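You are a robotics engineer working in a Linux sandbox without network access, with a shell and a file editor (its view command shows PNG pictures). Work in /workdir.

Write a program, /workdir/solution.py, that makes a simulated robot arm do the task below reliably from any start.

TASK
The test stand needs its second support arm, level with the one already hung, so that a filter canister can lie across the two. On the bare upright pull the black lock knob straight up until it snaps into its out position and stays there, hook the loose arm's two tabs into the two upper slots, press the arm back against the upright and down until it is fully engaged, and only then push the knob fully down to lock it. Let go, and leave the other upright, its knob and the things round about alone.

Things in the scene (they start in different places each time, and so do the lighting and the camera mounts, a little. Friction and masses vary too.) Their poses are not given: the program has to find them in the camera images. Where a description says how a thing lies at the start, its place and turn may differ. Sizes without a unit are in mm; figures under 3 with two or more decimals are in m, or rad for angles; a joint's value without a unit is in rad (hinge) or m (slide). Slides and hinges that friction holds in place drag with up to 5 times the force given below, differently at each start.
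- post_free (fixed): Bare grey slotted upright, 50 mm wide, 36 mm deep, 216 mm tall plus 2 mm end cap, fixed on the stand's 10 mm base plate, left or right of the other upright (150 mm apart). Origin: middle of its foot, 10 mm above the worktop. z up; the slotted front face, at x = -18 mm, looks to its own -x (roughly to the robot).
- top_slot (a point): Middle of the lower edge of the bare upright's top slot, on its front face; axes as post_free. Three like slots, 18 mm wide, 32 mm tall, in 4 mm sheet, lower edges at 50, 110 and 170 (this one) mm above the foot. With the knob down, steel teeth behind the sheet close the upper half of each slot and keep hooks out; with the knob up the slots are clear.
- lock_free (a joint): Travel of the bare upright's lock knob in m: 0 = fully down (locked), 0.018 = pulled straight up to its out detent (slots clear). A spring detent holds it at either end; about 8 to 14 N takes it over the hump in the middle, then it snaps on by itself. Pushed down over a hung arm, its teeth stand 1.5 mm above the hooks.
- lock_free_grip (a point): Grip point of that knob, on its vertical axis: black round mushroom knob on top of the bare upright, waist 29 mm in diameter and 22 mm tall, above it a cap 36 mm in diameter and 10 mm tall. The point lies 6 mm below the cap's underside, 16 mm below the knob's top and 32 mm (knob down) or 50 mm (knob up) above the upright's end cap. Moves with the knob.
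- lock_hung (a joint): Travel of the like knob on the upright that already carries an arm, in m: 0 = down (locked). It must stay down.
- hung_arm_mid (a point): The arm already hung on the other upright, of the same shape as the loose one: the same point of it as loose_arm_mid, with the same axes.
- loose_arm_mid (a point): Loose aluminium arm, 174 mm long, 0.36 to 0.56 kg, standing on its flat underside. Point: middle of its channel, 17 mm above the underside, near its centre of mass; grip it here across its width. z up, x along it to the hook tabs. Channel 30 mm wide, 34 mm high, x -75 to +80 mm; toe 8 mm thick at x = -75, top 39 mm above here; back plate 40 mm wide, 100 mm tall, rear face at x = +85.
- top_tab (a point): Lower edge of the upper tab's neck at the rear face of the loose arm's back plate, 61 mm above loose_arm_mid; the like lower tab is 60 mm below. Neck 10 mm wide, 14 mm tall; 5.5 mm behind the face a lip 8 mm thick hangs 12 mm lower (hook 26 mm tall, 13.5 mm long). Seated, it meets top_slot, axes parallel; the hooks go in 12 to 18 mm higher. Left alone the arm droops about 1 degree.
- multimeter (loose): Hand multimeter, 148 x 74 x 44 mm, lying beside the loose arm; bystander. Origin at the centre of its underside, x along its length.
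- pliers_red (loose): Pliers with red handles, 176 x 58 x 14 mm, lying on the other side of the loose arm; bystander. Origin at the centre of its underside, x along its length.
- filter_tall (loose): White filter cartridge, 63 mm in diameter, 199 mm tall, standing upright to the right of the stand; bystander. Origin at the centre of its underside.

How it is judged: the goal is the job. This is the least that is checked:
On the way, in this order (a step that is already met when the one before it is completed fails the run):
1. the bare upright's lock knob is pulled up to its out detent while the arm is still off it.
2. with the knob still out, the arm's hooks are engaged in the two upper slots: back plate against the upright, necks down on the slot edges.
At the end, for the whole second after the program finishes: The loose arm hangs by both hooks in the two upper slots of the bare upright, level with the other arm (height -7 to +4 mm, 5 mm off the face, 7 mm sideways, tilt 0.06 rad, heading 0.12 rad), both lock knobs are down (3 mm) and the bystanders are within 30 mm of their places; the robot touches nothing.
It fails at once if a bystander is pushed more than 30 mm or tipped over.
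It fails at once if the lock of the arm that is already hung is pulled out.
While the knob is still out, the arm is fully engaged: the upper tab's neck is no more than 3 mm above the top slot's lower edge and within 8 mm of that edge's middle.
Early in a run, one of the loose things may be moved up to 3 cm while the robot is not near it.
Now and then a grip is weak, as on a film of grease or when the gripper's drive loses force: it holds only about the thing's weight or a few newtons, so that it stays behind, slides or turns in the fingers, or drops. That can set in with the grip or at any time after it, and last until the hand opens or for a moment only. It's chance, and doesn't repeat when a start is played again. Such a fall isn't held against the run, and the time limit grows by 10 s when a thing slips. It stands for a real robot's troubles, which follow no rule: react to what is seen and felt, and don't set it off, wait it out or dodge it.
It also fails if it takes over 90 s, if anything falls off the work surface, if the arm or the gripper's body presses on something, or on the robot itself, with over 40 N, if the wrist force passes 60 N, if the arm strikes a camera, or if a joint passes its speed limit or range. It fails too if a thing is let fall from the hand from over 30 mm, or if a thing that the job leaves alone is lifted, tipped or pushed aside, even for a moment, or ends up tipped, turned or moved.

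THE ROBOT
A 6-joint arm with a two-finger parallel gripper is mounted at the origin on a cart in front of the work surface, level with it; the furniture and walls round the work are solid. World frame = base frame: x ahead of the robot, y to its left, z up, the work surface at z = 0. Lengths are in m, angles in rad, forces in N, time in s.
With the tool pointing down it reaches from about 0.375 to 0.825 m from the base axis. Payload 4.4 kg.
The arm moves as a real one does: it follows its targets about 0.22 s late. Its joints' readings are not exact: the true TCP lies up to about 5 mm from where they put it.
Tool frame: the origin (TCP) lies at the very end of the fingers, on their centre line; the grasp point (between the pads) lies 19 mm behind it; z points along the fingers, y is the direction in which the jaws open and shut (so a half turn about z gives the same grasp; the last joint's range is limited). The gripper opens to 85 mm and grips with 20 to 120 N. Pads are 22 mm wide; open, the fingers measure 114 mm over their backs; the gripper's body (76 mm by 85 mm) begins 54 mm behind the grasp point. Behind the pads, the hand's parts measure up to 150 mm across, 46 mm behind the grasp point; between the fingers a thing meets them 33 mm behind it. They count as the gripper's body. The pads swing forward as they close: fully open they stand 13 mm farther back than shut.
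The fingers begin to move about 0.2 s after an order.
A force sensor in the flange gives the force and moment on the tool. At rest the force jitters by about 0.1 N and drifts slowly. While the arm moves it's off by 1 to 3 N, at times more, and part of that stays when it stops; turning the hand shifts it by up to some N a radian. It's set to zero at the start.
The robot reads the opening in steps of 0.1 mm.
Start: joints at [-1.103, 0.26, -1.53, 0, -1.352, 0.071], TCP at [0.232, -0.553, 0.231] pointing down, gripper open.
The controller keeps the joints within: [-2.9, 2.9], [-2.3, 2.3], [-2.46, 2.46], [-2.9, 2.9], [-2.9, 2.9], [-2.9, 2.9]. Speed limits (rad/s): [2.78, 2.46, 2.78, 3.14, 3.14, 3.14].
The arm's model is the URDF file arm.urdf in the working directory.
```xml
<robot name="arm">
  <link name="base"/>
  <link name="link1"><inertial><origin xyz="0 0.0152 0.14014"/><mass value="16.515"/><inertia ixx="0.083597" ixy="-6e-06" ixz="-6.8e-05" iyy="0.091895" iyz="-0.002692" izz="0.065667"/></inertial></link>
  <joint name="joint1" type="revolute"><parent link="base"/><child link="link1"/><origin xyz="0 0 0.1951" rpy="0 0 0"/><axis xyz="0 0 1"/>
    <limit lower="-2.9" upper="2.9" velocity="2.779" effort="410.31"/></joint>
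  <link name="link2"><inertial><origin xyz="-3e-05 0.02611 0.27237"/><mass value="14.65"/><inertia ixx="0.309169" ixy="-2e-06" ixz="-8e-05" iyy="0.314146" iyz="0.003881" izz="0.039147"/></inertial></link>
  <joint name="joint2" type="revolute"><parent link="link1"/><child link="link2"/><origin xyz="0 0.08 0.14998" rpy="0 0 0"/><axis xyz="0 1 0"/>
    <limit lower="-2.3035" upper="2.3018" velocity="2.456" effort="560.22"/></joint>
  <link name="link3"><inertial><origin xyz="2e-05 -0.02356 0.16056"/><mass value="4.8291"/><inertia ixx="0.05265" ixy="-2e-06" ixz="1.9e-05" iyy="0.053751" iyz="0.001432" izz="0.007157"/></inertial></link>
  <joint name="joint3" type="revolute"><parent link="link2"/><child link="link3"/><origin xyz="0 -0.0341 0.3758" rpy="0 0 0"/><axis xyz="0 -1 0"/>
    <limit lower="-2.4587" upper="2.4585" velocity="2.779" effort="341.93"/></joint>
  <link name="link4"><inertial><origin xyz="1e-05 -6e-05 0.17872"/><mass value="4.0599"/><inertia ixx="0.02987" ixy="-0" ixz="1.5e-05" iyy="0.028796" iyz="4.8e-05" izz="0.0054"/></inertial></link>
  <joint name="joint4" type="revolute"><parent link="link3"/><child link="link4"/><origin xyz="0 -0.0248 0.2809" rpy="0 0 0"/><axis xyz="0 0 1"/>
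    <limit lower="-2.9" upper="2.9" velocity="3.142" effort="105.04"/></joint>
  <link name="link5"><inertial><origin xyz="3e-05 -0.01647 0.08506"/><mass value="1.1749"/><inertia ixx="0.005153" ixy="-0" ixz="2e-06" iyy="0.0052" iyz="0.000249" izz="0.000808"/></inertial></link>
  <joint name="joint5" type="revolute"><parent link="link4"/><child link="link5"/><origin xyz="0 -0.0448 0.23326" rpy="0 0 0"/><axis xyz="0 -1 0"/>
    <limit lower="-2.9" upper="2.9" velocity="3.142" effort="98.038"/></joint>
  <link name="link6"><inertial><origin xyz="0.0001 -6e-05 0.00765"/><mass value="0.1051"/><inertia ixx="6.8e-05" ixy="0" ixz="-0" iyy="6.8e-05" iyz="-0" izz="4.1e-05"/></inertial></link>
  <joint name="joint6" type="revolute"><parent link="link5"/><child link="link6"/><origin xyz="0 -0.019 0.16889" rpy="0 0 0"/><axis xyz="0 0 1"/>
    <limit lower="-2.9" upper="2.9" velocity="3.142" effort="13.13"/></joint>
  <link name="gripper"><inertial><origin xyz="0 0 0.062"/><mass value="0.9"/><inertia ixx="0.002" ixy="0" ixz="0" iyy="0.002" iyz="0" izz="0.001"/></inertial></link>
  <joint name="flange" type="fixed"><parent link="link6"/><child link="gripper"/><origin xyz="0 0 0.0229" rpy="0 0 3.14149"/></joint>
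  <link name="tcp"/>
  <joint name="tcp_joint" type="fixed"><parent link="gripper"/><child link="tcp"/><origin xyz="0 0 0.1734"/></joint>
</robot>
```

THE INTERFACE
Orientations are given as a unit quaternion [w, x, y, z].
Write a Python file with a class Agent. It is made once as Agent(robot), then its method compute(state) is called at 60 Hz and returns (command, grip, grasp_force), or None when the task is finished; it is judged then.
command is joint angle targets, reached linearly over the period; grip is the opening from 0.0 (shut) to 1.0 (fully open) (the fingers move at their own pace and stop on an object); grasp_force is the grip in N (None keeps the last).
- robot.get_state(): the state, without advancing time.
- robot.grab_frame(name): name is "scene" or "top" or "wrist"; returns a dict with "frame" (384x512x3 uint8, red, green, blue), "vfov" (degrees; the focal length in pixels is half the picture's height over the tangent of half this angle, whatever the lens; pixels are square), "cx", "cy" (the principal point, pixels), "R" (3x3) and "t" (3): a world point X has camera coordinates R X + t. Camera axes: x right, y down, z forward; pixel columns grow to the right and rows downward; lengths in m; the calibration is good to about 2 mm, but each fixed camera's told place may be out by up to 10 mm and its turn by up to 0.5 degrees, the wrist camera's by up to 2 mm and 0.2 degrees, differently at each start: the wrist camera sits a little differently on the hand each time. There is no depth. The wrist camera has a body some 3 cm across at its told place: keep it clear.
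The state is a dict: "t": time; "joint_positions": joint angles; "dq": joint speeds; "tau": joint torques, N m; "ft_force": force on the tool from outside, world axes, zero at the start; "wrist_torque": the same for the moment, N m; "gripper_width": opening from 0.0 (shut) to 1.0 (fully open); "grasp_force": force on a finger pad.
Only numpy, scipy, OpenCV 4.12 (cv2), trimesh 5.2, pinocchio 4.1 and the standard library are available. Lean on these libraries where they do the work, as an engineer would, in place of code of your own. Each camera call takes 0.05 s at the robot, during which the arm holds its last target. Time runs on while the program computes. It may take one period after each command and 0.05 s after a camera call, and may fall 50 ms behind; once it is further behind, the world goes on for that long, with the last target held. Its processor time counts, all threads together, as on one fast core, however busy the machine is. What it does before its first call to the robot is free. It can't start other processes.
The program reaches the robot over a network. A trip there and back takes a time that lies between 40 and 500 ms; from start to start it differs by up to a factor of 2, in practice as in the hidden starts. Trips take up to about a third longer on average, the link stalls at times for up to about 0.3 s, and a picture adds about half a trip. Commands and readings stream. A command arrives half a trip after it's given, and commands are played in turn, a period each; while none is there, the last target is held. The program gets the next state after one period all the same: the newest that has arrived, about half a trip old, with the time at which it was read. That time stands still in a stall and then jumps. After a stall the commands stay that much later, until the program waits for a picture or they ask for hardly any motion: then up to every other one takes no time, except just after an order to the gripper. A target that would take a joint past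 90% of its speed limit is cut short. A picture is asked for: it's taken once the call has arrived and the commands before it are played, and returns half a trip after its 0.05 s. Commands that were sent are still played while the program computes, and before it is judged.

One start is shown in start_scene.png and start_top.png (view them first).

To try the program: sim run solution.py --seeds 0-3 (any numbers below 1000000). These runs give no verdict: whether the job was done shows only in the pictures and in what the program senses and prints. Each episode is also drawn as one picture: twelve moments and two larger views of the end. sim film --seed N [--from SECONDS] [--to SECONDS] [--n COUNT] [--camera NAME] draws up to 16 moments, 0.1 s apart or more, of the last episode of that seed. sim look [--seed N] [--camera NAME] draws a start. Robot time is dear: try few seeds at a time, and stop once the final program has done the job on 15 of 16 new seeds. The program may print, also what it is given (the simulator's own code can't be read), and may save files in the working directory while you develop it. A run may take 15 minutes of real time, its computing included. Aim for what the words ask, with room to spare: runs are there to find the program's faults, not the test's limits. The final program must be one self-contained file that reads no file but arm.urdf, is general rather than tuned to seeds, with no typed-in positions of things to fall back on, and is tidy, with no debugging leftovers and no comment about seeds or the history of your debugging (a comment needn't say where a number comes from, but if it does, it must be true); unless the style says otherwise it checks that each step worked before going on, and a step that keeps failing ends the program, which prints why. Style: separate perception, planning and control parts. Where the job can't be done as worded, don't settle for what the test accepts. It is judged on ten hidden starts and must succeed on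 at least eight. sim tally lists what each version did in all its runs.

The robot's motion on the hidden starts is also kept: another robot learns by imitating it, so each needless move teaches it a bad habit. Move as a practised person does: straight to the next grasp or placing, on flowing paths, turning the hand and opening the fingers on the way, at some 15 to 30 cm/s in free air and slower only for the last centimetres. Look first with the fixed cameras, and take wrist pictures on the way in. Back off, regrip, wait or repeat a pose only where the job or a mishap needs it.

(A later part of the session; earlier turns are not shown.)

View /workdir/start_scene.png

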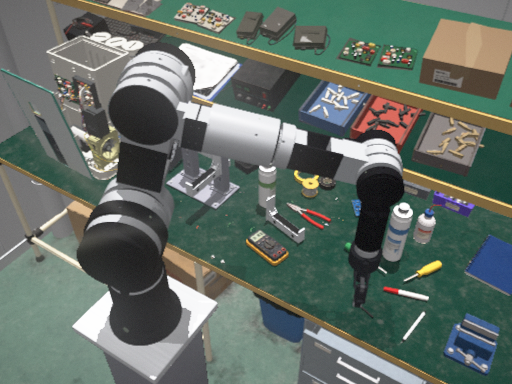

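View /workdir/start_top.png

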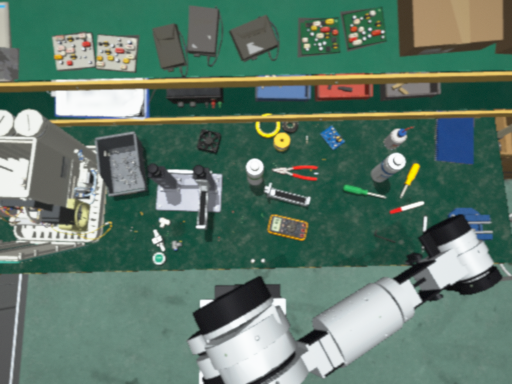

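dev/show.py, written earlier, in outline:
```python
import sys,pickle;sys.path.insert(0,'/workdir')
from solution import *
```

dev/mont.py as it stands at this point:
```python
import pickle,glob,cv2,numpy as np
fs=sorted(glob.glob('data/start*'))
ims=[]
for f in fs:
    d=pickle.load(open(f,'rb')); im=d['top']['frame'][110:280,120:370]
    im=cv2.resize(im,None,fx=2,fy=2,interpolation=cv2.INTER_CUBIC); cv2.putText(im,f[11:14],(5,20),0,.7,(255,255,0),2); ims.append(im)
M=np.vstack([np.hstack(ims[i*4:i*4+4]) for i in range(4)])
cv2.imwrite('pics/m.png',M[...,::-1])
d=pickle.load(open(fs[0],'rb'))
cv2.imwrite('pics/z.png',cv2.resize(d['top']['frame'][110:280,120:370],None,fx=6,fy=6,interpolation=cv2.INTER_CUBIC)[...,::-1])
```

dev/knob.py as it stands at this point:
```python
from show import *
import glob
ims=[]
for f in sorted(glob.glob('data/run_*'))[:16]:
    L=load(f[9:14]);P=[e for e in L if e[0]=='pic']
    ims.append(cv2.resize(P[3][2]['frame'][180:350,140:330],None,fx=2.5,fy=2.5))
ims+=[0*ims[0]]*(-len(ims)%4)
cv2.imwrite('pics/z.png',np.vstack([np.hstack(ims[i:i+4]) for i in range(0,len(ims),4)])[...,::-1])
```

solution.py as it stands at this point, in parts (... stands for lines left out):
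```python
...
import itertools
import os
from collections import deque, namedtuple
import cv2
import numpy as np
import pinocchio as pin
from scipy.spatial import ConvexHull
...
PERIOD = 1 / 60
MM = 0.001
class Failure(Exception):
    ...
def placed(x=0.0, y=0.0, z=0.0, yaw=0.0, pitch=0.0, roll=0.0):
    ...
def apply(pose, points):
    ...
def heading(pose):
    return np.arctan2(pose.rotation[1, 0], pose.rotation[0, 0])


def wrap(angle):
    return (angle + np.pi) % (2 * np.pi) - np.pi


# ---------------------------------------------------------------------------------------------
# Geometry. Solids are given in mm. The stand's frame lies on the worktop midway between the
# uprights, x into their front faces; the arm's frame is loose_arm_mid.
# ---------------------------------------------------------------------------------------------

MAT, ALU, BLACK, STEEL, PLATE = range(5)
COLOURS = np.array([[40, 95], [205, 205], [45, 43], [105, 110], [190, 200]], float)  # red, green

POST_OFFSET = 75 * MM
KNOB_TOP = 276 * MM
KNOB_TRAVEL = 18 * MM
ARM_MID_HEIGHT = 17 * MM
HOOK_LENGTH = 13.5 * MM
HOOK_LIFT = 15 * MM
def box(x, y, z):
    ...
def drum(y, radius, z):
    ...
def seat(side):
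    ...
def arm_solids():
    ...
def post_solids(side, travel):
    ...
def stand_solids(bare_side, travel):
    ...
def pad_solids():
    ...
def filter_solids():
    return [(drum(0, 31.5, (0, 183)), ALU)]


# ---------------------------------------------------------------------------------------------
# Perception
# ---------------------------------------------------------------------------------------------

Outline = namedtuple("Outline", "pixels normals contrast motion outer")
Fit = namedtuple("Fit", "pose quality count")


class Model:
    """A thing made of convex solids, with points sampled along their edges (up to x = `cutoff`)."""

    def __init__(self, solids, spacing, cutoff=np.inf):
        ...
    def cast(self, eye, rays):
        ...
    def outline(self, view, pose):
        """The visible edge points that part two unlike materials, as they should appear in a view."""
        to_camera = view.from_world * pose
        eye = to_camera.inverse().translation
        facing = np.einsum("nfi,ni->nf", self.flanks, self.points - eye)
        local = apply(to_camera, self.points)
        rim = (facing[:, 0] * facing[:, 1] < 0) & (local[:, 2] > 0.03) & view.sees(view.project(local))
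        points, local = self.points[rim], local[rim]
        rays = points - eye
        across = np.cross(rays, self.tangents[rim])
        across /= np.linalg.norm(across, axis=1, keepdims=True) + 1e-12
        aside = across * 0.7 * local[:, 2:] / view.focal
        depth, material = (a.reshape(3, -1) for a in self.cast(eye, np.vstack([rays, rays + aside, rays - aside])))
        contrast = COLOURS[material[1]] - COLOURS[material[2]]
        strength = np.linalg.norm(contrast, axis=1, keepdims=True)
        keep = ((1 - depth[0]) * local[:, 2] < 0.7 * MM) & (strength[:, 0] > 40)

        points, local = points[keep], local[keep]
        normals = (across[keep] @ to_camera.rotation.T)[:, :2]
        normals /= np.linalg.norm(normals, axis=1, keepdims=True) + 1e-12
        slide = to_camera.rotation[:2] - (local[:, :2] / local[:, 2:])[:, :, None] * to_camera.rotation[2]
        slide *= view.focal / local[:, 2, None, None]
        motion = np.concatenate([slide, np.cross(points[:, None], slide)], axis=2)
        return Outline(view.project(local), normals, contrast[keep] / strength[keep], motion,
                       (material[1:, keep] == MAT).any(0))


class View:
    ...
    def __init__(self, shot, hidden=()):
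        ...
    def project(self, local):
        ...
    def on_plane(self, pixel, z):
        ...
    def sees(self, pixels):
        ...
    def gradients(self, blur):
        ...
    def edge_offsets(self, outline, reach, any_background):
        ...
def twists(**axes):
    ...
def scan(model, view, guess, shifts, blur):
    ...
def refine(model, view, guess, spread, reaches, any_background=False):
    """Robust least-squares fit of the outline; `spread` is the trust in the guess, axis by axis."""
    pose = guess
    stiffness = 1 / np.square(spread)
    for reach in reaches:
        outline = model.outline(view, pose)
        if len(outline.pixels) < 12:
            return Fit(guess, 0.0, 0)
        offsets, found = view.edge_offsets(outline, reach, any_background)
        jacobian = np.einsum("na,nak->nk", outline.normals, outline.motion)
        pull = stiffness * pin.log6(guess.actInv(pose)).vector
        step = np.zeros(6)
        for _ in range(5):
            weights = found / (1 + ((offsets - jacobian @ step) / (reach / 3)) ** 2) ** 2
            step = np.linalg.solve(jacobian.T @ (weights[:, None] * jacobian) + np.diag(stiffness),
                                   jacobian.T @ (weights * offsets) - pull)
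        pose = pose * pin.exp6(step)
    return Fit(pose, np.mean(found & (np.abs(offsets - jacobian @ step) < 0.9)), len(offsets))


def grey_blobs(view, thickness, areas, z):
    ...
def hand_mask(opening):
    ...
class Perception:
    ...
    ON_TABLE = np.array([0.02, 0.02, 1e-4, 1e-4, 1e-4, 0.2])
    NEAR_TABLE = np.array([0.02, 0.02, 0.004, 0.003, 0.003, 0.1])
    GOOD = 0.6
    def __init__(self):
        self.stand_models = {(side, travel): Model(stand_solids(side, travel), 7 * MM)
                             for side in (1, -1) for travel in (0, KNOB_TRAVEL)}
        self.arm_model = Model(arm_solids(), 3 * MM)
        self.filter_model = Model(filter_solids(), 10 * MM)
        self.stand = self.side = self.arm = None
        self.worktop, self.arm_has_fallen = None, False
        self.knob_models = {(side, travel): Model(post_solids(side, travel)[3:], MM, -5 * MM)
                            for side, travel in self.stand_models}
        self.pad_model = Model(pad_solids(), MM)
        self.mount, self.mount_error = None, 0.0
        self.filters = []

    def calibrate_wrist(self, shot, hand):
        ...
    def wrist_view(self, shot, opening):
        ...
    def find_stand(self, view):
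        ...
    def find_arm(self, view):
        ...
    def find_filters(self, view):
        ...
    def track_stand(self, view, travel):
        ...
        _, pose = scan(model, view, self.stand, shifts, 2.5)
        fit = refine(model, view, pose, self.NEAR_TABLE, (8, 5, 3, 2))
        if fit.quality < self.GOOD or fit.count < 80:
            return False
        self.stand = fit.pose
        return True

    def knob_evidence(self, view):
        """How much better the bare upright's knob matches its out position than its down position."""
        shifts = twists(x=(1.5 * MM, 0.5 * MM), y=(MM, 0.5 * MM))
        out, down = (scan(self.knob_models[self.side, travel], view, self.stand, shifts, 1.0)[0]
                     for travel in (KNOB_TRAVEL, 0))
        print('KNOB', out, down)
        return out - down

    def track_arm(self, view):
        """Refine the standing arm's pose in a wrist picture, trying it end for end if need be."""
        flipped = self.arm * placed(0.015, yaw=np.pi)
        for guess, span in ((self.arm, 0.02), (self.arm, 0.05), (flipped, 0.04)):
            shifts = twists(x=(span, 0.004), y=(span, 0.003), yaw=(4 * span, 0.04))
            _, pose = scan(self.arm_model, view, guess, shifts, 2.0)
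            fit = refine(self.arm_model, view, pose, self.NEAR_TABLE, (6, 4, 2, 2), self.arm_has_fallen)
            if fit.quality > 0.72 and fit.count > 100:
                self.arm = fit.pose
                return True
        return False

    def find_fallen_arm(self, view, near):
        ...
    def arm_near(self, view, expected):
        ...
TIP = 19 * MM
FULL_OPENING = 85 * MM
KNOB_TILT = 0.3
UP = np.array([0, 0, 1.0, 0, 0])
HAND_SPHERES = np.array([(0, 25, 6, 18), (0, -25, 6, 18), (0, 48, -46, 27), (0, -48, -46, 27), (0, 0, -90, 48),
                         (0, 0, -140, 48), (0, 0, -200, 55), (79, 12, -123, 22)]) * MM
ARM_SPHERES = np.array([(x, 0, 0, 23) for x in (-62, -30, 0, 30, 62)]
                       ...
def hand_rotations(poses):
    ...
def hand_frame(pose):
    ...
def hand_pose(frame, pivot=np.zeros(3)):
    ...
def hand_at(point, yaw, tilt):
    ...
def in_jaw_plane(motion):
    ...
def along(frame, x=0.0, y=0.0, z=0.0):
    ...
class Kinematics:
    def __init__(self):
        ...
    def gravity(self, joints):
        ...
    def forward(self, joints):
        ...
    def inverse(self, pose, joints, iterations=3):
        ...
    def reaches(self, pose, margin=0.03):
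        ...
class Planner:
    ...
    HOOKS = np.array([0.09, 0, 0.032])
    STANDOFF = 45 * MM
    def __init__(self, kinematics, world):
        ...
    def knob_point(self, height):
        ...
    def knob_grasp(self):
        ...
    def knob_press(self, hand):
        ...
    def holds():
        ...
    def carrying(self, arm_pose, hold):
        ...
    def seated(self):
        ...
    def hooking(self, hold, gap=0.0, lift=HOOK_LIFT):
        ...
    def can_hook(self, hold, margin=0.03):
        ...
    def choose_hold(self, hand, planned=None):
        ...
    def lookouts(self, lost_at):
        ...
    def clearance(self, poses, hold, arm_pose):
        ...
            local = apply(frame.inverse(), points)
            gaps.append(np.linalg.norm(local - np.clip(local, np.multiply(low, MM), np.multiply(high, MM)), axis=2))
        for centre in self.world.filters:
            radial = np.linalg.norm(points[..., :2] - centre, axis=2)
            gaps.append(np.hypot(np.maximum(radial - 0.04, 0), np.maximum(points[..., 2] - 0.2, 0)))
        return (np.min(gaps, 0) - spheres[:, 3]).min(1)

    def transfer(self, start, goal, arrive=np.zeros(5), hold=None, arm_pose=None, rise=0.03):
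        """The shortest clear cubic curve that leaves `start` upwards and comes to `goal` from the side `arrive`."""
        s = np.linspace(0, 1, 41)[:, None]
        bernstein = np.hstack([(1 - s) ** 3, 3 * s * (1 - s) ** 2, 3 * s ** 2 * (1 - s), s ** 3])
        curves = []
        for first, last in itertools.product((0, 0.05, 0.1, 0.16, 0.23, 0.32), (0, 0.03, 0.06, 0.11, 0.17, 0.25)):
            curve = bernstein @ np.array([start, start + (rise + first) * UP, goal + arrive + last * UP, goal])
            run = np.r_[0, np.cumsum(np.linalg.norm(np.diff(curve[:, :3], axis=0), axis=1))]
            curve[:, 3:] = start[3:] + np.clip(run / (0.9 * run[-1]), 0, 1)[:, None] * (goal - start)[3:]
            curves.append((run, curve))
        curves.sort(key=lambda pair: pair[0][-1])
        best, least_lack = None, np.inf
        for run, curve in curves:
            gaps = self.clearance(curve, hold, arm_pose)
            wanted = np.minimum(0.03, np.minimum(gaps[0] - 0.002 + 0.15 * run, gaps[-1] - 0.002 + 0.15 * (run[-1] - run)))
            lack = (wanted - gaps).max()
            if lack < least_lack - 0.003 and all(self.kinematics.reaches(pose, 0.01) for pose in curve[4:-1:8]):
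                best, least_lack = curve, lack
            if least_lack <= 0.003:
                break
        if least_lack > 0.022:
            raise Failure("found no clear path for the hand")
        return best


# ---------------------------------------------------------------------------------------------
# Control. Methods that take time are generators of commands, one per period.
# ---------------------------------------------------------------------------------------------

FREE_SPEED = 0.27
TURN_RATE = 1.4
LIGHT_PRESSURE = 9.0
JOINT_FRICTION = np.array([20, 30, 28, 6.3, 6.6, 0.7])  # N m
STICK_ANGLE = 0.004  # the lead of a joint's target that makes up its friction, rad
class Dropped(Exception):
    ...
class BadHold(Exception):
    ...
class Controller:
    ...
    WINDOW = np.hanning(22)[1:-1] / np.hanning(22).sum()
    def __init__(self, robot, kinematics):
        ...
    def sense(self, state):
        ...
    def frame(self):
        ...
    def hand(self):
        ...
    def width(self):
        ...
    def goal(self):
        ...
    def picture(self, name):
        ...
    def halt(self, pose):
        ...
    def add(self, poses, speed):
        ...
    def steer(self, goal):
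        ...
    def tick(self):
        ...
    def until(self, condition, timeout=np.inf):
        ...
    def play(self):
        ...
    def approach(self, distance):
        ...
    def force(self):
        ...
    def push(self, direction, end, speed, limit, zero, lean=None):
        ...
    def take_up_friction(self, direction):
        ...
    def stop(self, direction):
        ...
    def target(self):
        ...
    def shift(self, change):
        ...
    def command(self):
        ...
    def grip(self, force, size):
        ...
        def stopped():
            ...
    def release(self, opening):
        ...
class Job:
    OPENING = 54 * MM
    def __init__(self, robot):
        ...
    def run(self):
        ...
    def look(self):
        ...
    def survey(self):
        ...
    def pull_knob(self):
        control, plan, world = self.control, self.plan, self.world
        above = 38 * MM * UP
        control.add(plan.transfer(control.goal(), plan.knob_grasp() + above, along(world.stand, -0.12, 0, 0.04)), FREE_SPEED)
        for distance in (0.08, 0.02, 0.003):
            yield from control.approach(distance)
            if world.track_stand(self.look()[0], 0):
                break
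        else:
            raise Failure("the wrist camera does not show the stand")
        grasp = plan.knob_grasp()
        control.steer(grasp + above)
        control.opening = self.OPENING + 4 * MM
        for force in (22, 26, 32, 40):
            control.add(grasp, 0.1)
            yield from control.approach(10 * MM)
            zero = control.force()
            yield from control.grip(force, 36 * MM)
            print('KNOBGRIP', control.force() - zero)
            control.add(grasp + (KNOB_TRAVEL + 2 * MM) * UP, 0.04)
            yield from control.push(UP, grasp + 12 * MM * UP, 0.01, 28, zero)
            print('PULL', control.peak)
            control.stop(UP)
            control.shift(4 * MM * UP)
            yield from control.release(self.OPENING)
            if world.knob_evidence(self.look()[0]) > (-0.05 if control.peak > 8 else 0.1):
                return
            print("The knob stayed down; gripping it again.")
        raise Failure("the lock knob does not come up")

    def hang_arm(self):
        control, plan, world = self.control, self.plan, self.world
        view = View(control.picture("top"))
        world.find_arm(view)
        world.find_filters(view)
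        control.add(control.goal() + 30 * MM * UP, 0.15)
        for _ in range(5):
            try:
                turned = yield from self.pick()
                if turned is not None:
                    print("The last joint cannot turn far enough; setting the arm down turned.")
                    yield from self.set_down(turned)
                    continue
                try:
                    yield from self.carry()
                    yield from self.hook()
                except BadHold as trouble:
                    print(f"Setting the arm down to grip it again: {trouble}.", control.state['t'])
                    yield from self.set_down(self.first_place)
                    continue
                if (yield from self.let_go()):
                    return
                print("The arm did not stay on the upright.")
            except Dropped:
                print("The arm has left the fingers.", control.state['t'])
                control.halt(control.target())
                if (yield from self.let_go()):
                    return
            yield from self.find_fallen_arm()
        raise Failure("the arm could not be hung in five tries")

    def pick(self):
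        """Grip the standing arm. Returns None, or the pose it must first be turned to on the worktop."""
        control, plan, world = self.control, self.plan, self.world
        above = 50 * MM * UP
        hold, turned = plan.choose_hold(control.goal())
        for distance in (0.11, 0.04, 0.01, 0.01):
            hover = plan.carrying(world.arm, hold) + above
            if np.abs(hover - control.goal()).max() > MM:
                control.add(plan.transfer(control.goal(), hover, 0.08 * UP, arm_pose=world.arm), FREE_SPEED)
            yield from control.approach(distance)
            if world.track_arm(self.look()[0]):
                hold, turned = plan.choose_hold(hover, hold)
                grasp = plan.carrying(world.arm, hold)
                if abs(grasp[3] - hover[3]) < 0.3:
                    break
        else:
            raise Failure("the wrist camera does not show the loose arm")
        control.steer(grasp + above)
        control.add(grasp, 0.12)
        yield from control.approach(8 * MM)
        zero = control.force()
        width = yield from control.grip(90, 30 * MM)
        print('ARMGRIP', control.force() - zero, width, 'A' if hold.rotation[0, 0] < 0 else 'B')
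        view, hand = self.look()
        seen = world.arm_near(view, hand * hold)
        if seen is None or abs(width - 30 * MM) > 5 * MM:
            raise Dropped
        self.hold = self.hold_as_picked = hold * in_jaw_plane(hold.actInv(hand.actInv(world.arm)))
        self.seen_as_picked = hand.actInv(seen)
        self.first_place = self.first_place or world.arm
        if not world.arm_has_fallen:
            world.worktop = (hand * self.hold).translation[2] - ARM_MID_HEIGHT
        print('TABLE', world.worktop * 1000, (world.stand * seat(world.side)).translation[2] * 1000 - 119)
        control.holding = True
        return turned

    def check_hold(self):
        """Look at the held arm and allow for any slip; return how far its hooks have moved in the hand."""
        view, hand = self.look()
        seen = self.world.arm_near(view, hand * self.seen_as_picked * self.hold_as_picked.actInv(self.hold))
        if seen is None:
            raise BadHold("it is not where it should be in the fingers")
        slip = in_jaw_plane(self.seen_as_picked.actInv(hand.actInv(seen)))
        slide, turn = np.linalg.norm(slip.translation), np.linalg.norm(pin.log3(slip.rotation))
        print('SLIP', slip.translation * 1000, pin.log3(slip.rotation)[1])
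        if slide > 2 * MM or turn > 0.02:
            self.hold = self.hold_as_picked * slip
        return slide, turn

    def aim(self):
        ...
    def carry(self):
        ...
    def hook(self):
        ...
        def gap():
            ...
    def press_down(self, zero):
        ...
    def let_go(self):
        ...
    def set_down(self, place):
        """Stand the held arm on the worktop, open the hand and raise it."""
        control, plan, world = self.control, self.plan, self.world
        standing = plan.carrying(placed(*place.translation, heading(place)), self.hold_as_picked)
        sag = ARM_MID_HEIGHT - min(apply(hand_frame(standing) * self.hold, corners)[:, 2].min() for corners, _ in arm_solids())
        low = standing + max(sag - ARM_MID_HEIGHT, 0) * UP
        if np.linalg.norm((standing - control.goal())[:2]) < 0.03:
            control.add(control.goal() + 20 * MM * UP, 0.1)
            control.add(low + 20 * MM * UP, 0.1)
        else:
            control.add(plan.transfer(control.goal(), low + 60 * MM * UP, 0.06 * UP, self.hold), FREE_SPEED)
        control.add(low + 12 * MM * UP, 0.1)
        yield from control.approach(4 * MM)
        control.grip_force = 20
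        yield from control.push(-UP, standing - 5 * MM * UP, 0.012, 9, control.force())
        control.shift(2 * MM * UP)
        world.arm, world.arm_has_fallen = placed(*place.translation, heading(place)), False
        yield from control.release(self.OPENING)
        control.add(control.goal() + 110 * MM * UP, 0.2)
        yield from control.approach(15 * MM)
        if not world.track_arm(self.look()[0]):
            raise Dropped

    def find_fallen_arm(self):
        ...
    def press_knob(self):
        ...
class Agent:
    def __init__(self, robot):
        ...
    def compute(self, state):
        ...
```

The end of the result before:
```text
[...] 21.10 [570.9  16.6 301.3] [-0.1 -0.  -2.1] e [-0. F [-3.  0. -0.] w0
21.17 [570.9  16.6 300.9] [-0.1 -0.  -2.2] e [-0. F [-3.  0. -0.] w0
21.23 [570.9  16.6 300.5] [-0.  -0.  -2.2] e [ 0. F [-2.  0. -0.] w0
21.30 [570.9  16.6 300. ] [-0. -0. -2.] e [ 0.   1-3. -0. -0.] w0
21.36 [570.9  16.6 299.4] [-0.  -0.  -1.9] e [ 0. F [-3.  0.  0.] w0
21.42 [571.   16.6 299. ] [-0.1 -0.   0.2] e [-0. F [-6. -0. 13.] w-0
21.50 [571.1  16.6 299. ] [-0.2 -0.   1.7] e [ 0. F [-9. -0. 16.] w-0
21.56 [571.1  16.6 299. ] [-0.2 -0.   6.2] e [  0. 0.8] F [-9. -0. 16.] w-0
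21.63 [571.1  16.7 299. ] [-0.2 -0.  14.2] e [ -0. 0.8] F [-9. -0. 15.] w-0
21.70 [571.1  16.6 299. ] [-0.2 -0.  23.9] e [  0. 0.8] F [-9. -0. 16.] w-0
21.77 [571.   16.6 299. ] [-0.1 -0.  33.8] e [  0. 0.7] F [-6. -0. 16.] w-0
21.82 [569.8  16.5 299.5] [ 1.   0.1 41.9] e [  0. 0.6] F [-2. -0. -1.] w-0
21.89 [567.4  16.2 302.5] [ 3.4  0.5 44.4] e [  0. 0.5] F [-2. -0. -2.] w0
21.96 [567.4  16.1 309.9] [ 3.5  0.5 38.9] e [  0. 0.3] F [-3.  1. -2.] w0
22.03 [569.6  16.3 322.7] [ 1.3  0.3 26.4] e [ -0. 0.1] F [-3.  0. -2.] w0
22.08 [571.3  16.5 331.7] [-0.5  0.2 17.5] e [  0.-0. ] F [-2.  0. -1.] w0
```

```bash
cd /workdir; python - <<'E'
s=open('solution.py').read()
def rep(a,b):
    global s
    assert s.count(a)==1,(a,s.count(a))
    s=s.replace(a,b)
def between(a,b,new):
    global s
    assert s.count(a)==1 and s.count(b)==1,(a,b)
    s=s[:s.index(a)]+new+s[s.index(b):]
between("        self.knob_models =","        self.pad_model =","        self.knob_model = Model([(drum(0, 17.7, (266, 273)), BLACK)], MM, -5 * MM)\n")
between("    def knob_evidence(","    def track_arm(",'''    def knob_travel(self, view):
        """How far the bare upright's knob is out, from a wrist picture above it; None if it is not seen."""
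        travels = np.arange(-4, 25) * MM
        shifts = twists(y=(0.5 * MM, 0.5 * MM))
        scores = np.array([scan(self.knob_model, view, self.stand * placed(0, self.side * POST_OFFSET, z), shifts, 1.0)[0]
                           for z in travels])
        weights = np.maximum(scores - 0.7 * scores.max(), 0)
        return weights @ travels / weights.sum() if scores.max() > 0.3 else None

''')
rep('"pixels normals contrast motion outer")','"pixels normals contrast motion outer length tolerance")')
rep("        across /= np.linalg.norm(across, axis=1, keepdims=True) + 1e-12\n","        length = np.linalg.norm(across, axis=1) / np.linalg.norm(rays, axis=1)\n        across /= np.linalg.norm(across, axis=1, keepdims=True) + 1e-12\n")
rep("(material[1:, keep] == MAT).any(0))","(material[1:, keep] == MAT).any(0), length[keep], np.maximum(0.9, 0.55 * MM * view.focal / local[:, 2]))")
rep("weights = found / (1 + ((offsets - jacobian @ step) / (reach / 3)) ** 2) ** 2","misfit = (offsets - jacobian @ step) / (outline.tolerance * reach / 2.7)\n            weights = found * outline.length / (1 + misfit ** 2) ** 2")
rep("    return Fit(pose, np.mean(found & (np.abs(offsets - jacobian @ step) < 0.9)), len(offsets))","    agree = found & (np.abs(offsets - jacobian @ step) < outline.tolerance)\n    return Fit(pose, np.average(agree, weights=outline.length), len(offsets))")
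between("        control.opening = self.OPENING + 4 * MM","    def hang_arm(",'''        control.opening = self.OPENING
        travel = 0.0
        for force in (22, 22, 30, 40):
            control.add(grasp + (travel - 3 * MM) * UP, 0.1)
            yield from control.approach(7 * MM)
            # Turning the joints upwards before the fingers touch spares the pull their dead travel.
            control.add(grasp + (travel + 2 * MM) * UP, 0.025)
            yield from control.play()
            zero = control.force()
            yield from control.grip(force, 36 * MM)
            out = control.hand() + (KNOB_TRAVEL - travel) * UP
            print('KNOBGRIP', control.force() - zero, (control.goal() - control.hand())[2] * 1000)
            control.add(control.goal() + max(0, (out - control.goal())[2] - MM) * UP, 0.035)
            if not (yield from control.push(UP, out - 7 * MM * UP, 0.008, 30, zero)):
                print('PULL', control.peak, (control.target() - control.hand())[2] * 1000)
                felt = yield from control.push(UP, out - 0.5 * MM * UP, 0.006, 14, zero)
                print('PULL2', felt, control.peak, (control.target() - control.hand())[2] * 1000, (control.hand() - out)[2] * 1000)
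            control.stop(UP)
            yield from control.release(self.OPENING)
            travel = world.knob_travel(self.look()[0])
            print('KNOB', travel)
            if travel is None:
                raise Failure("the wrist camera does not show the lock knob")
            if travel > KNOB_TRAVEL - 3 * MM:
                return
            print(f"The knob is only {travel / MM:.0f} mm out; gripping it again.")
        raise Failure("the lock knob does not come up")

''')
rep("control.grip(90,","control.grip(75,")
between("        standing = plan.carrying(placed(*place","        world.arm, world.arm_has_fallen = placed(",'''        place = placed(*place.translation[:2], world.worktop + ARM_MID_HEIGHT, heading(place))
        low = plan.carrying(place, self.hold_as_picked)
        lowest = min(apply(hand_frame(low) * self.hold, corners)[:, 2].min() for corners, _ in arm_solids())
        low += (max(world.worktop - lowest, 0) + 2 * MM) * UP
        if np.linalg.norm((low - control.goal())[:2]) < 0.03:
            control.add(control.goal() + 20 * MM * UP, 0.1)
            control.add(low + 20 * MM * UP, 0.1)
        else:
            control.add(plan.transfer(control.goal(), low + 60 * MM * UP, 0.06 * UP, self.hold), FREE_SPEED)
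            yield from control.approach(20 * MM)
        control.add(low + (5 if self.hold_is_known else 35) * MM * UP, 0.08)
        yield from control.approach(4 * MM)
        yield from control.push(-UP, low, 0.006, 7, control.force())
        control.stop(UP)
''')
rep("world.arm, world.arm_has_fallen = placed(*place.translation, heading(place)), False","world.arm, world.arm_has_fallen = place, False")
rep("        if seen is None:\n            raise BadHold","        self.hold_is_known = seen is not None\n        if seen is None:\n            raise BadHold")
rep("        self.seen_as_picked = hand.actInv(seen)\n","        self.seen_as_picked, self.hold_is_known = hand.actInv(seen), True\n")
between("    def transfer(","# ---------------------------------------------------------------------------------------------\n# Control",'''    def transfer(self, start, goal, arrive=np.zeros(5), hold=None, arm_pose=None, rise=0.03):
        """The shortest clear cubic curve that leaves `start` upwards and comes to `goal` from the side `arrive`."""
        s = np.linspace(0, 1, 33)[:, None]
        bernstein = np.hstack([(1 - s) ** 3, 3 * s * (1 - s) ** 2, 3 * s ** 2 * (1 - s), s ** 3])
        middle = (start + goal)[:2]
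        to_base = np.append(-middle / np.linalg.norm(middle), (0, 0, 0))
        curves = []
        for first, last, swerve in itertools.product((0, 0.05, 0.11, 0.18, 0.28), (0, 0.04, 0.09, 0.16, 0.25), (0, 0.06, 0.12, -0.06)):
            handles = [start + (rise + first) * UP + swerve * to_base, goal + arrive + last * UP + swerve / 2 * to_base]
            curve = bernstein @ np.array([start, *handles, goal])
            run = np.r_[0, np.cumsum(np.linalg.norm(np.diff(curve[:, :3], axis=0), axis=1))]
            curve[:, 3:] = start[3:] + np.clip(run / (0.9 * run[-1]), 0, 1)[:, None] * (goal - start)[3:]
            curves.append((run, curve))
        curves.sort(key=lambda pair: pair[0][-1])
        best, least_lack = None, np.inf
        for run, curve in curves:
            gaps = self.clearance(curve, hold, arm_pose)
            wanted = np.minimum(0.025, np.minimum(gaps[0] - 0.005 + 0.1 * run, gaps[-1] - 0.005 + 0.1 * (run[-1] - run)))
            lack = (wanted - gaps).max()
            if lack < least_lack - 0.002 and all(self.kinematics.reaches(pose, 0.01) for pose in curve[3:-1:4]):
                best, least_lack = curve, lack
            if least_lack <= 0.002:
                break
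        if least_lack > 0.02:
            raise Failure("found no clear path for the hand")
        return best


''')
open('solution.py','w').write(s)
E
cat > dev/plan.py <<'E'
from show import *
import glob,time,os
K=Kinematics();W=Perception();P=Planner(K,W)
S=[]
for f in sorted(glob.glob('data/start*')):
    v=View(pickle.load(open(f,'rb'))['top']);W.filters=[];assert W.find_stand(v) and W.find_arm(v);W.find_filters(v)
    def rep(c,hold=None,arm=None):
        q=K.inverse(c[0],np.array([np.arctan2(c[0,1],c[0,0]),-.1,-1.9,0,-1.2,np.arctan2(c[0,1],c[0,0])-c[0,3]]),10);Q=[]
        for p in c:q=K.inverse(p,q,4);Q.append(q)
        return 'L%.2f/%.2f z%.2f cl%2.0f j3 %.2f j6 %.2f'%(np.linalg.norm(np.diff(c[:,:3],axis=0),axis=1).sum(),np.linalg.norm((c[-1]-c[0])[:3]),c[:,2].max(),1000*P.clearance(c,hold,arm).min(),np.min(np.array(Q)[:,2]),np.abs(np.array(Q)[:,5]).max())
    try:
        g=P.knob_grasp()+.048*UP;t=time.process_time();hold,tn=P.choose_hold(g);pk=P.carrying(W.arm,hold)
        c1=P.transfer(g,pk+.05*UP,.08*UP,arm_pose=W.arm);t1=time.process_time()
        c2=P.transfer(pk+.045*UP,P.hooking(hold,P.STANDOFF),along(W.stand,-.04),hold);t2=time.process_time()
        st=P.hooking(hold,0,0);c3=P.transfer(st+.04*UP,P.knob_press(st)+.033*UP,.03*UP,arm_pose=P.seated())
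        print(f[11:14],'A' if hold.rotation[0,0]<0 else 'B',tn is not None,len(W.filters),rep(c1,None,W.arm),'|',rep(c2,hold),'|',rep(c3,None,P.seated()),'%.0f %.0f'%((t1-t)*1e3,(t2-t1)*1e3))
    except Failure as e: print(f,e,hold.rotation[0,0])
E
cat > dev/inhand.py <<'E'
from show import *
import glob,io,contextlib
for f in sorted(glob.glob('data/run_*')):
    L=load(f[9:14]);I=[k for k,e in enumerate(L) if e[0]=='pic'];P=[L[k] for k in I];K=Kinematics();W=Perception()
    with contextlib.redirect_stdout(io.StringIO()): W.calibrate_wrist(P[0][2],K.forward(P[0][3]['joint_positions']))
    ref=None
    for k in I:
        e=L[k]
        if e[1]=='wrist' and .025<e[3]['gripper_width']*.085<.032:
            v,h=W.wrist_view(e[2],e[3]['gripper_width']*.085)
            if ref is None: hold=Planner.holds()[int(hand_pose(h)[4]<.13)]
            F=refine(W.arm_model,v,h*(ref or hold),np.array([.004,.002,.003,.004,.015,.02]),(6,4,2,2),True);H=h.actInv(F.pose);d=(ref or hold).actInv(H)
            print(f[9:14],'A' if hold.rotation[0,0]<0 else 'B','ref' if ref is None else '   ',d.translation*1000,pin.log3(d.rotation),'%.2f'%F.quality);ref=ref or H
E
OMP_NUM_THREADS=1 python dev/plan.py; python dev/inhand.py
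```

```text
000 B False 1 L0.49/0.45 z0.34 cl 5 j3 -2.10 j6 1.15 | L0.42/0.38 z0.14 cl22 j3 -2.40 j6 1.16 | L0.21/0.19 z0.34 cl 9 j3 -2.10 j6 0.71 43 22
001 B False 1 L0.62/0.57 z0.33 cl 5 j3 -2.24 j6 0.84 | L0.66/0.54 z0.23 cl22 j3 -2.40 j6 1.10 | L0.21/0.19 z0.34 cl 9 j3 -1.98 j6 1.00 41 96
002 B False 1 L0.42/0.38 z0.33 cl 5 j3 -2.03 j6 2.41 | L0.26/0.25 z0.14 cl22 j3 -2.41 j6 2.41 | L0.21/0.19 z0.34 cl 9 j3 -2.22 j6 0.10 28 12
003 B False 2 L0.45/0.42 z0.33 cl 5 j3 -2.14 j6 0.95 | L0.30/0.29 z0.14 cl22 j3 -2.30 j6 0.95 | L0.21/0.19 z0.34 cl 9 j3 -2.08 j6 0.24 23 10
004 A False 2 L0.58/0.53 z0.33 cl 5 j3 -1.89 j6 1.01 | L0.59/0.48 z0.22 cl22 j3 -1.93 j6 2.46 | L0.22/0.19 z0.34 cl 6 j3 -1.61 j6 2.58 29 62
005 B False 1 L0.52/0.49 z0.33 cl 5 j3 -2.17 j6 1.50 | L0.51/0.40 z0.22 cl22 j3 -2.19 j6 1.49 | L0.21/0.19 z0.34 cl 9 j3 -1.95 j6 0.71 24 67
006 A False 1 L0.52/0.48 z0.33 cl 5 j3 -1.89 j6 0.58 | L0.51/0.40 z0.22 cl22 j3 -1.88 j6 2.60 | L0.22/0.19 z0.34 cl 6 j3 -1.66 j6 2.68 22 57
007 B False 1 L0.40/0.37 z0.33 cl 5 j3 -2.28 j6 0.42 | L0.27/0.26 z0.14 cl22 j3 -2.36 j6 0.52 | L0.21/0.19 z0.34 cl 9 j3 -2.14 j6 0.46 26 11
008 B False 1 L0.69/0.65 z0.33 cl 5 j3 -2.27 j6 0.80 | L0.70/0.60 z0.23 cl22 j3 -2.36 j6 1.07 | L0.21/0.19 z0.34 cl 9 j3 -1.95 j6 0.97 40 67
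009 B False 1 L0.61/0.56 z0.33 cl 5 j3 -2.22 j6 1.68 | L0.59/0.49 z0.23 cl22 j3 -2.23 j6 1.67 | L0.21/0.19 z0.34 cl 9 j3 -1.90 j6 0.95 41 75
010 A False 1 L0.69/0.64 z0.33 cl 5 j3 -2.14 j6 0.90 | L0.69/0.59 z0.22 cl22 j3 -2.18 j6 2.28 | L0.22/0.19 z0.34 cl 6 j3 -1.75 j6 2.45 40 62
011 B False 1 L0.61/0.56 z0.33 cl 5 j3 -2.17 j6 0.97 | L0.64/0.51 z0.23 cl22 j3 -2.35 j6 1.04 | L0.21/0.19 z0.34 cl 9 j3 -1.94 j6 0.94 38 81
012 B False 1 L0.51/0.48 z0.33 cl 5 j3 -2.20 j6 0.42 | L0.48/0.38 z0.22 cl22 j3 -2.25 j6 0.38 | L0.21/0.19 z0.34 cl 9 j3 -2.09 j6 0.31 24 68
013 B False 1 L0.59/0.53 z0.33 cl 5 j3 -2.25 j6 1.33 | L0.59/0.48 z0.23 cl22 j3 -2.38 j6 1.34 | L0.21/0.19 z0.34 cl 9 j3 -2.08 j6 0.93 37 70
014 B False 1 L0.41/0.38 z0.33 cl 5 j3 -2.22 j6 0.35 | L0.28/0.27 z0.14 cl22 j3 -2.34 j6 0.52 | L0.21/0.19 z0.34 cl 9 j3 -2.13 j6 0.45 27 12
015 A False 1 L0.62/0.60 z0.33 cl 5 j3 -2.07 j6 0.71 | L0.63/0.53 z0.22 cl22 j3 -2.07 j6 2.45 | L0.22/0.19 z0.34 cl 6 j3 -1.73 j6 2.57 28 81
27082 B ref [1.353 0.088 3.464] [ 0.    -0.006  0.003] 0.94
327c3 B ref [ 0.909  0.052 -1.148] [ 0.001 -0.002  0.002] 0.84
327c3 B     [ 0.175  0.111 -0.319] [ 0.002 -0.003  0.002] 0.83
327c3 B     [ 0.009 -0.096 -0.101] [-0.002 -0.016  0.002] 0.72
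56d72 B ref [ 1.315  0.021 -2.001] [ 0.003 -0.006  0.004] 0.89
56d72 B     [ 0.28   0.016 -0.206] [-0.    -0.006  0.   ] 0.85
56d72 B     [ 0.053 -0.031 -0.151] [-0.    -0.012  0.003] 0.88
802b9 A ref [-1.056 -0.008 -1.279] [-0.     0.004  0.005] 0.76
802b9 A     [1.527 0.08  1.779] [ 0.    -0.035  0.001] 0.82
c6a9f A ref [-0.708 -0.023  0.917] [-0.001 -0.031  0.005] 0.85
c6a9f A     [0.248 0.033 0.294] [ 0.    -0.01   0.001] 0.85
c6a9f A     [0.211 0.015 0.657] [ 0.    -0.019 -0.002] 0.84
f61d8 B ref [1.706 0.339 1.949] [ 0.    -0.01   0.003] 0.82
f61d8 B     [ 0.067 -0.161  0.739] [-0.001 -0.003  0.001] 0.73
f61d8 B     [-0.017 -0.068  1.105] [-0.     0.002  0.002] 0.80
f61d8 B     [-0.243  0.092  1.244] [-0.002 -0.006 -0.001] 0.90
fa6a1 B ref [ 1.308  0.356 -1.753] [ 0.001 -0.004 -0.001] 0.89
fa6a1 B     [ 0.272 -0.143 -0.494] [ 0.002 -0.002  0.005] 0.81
```

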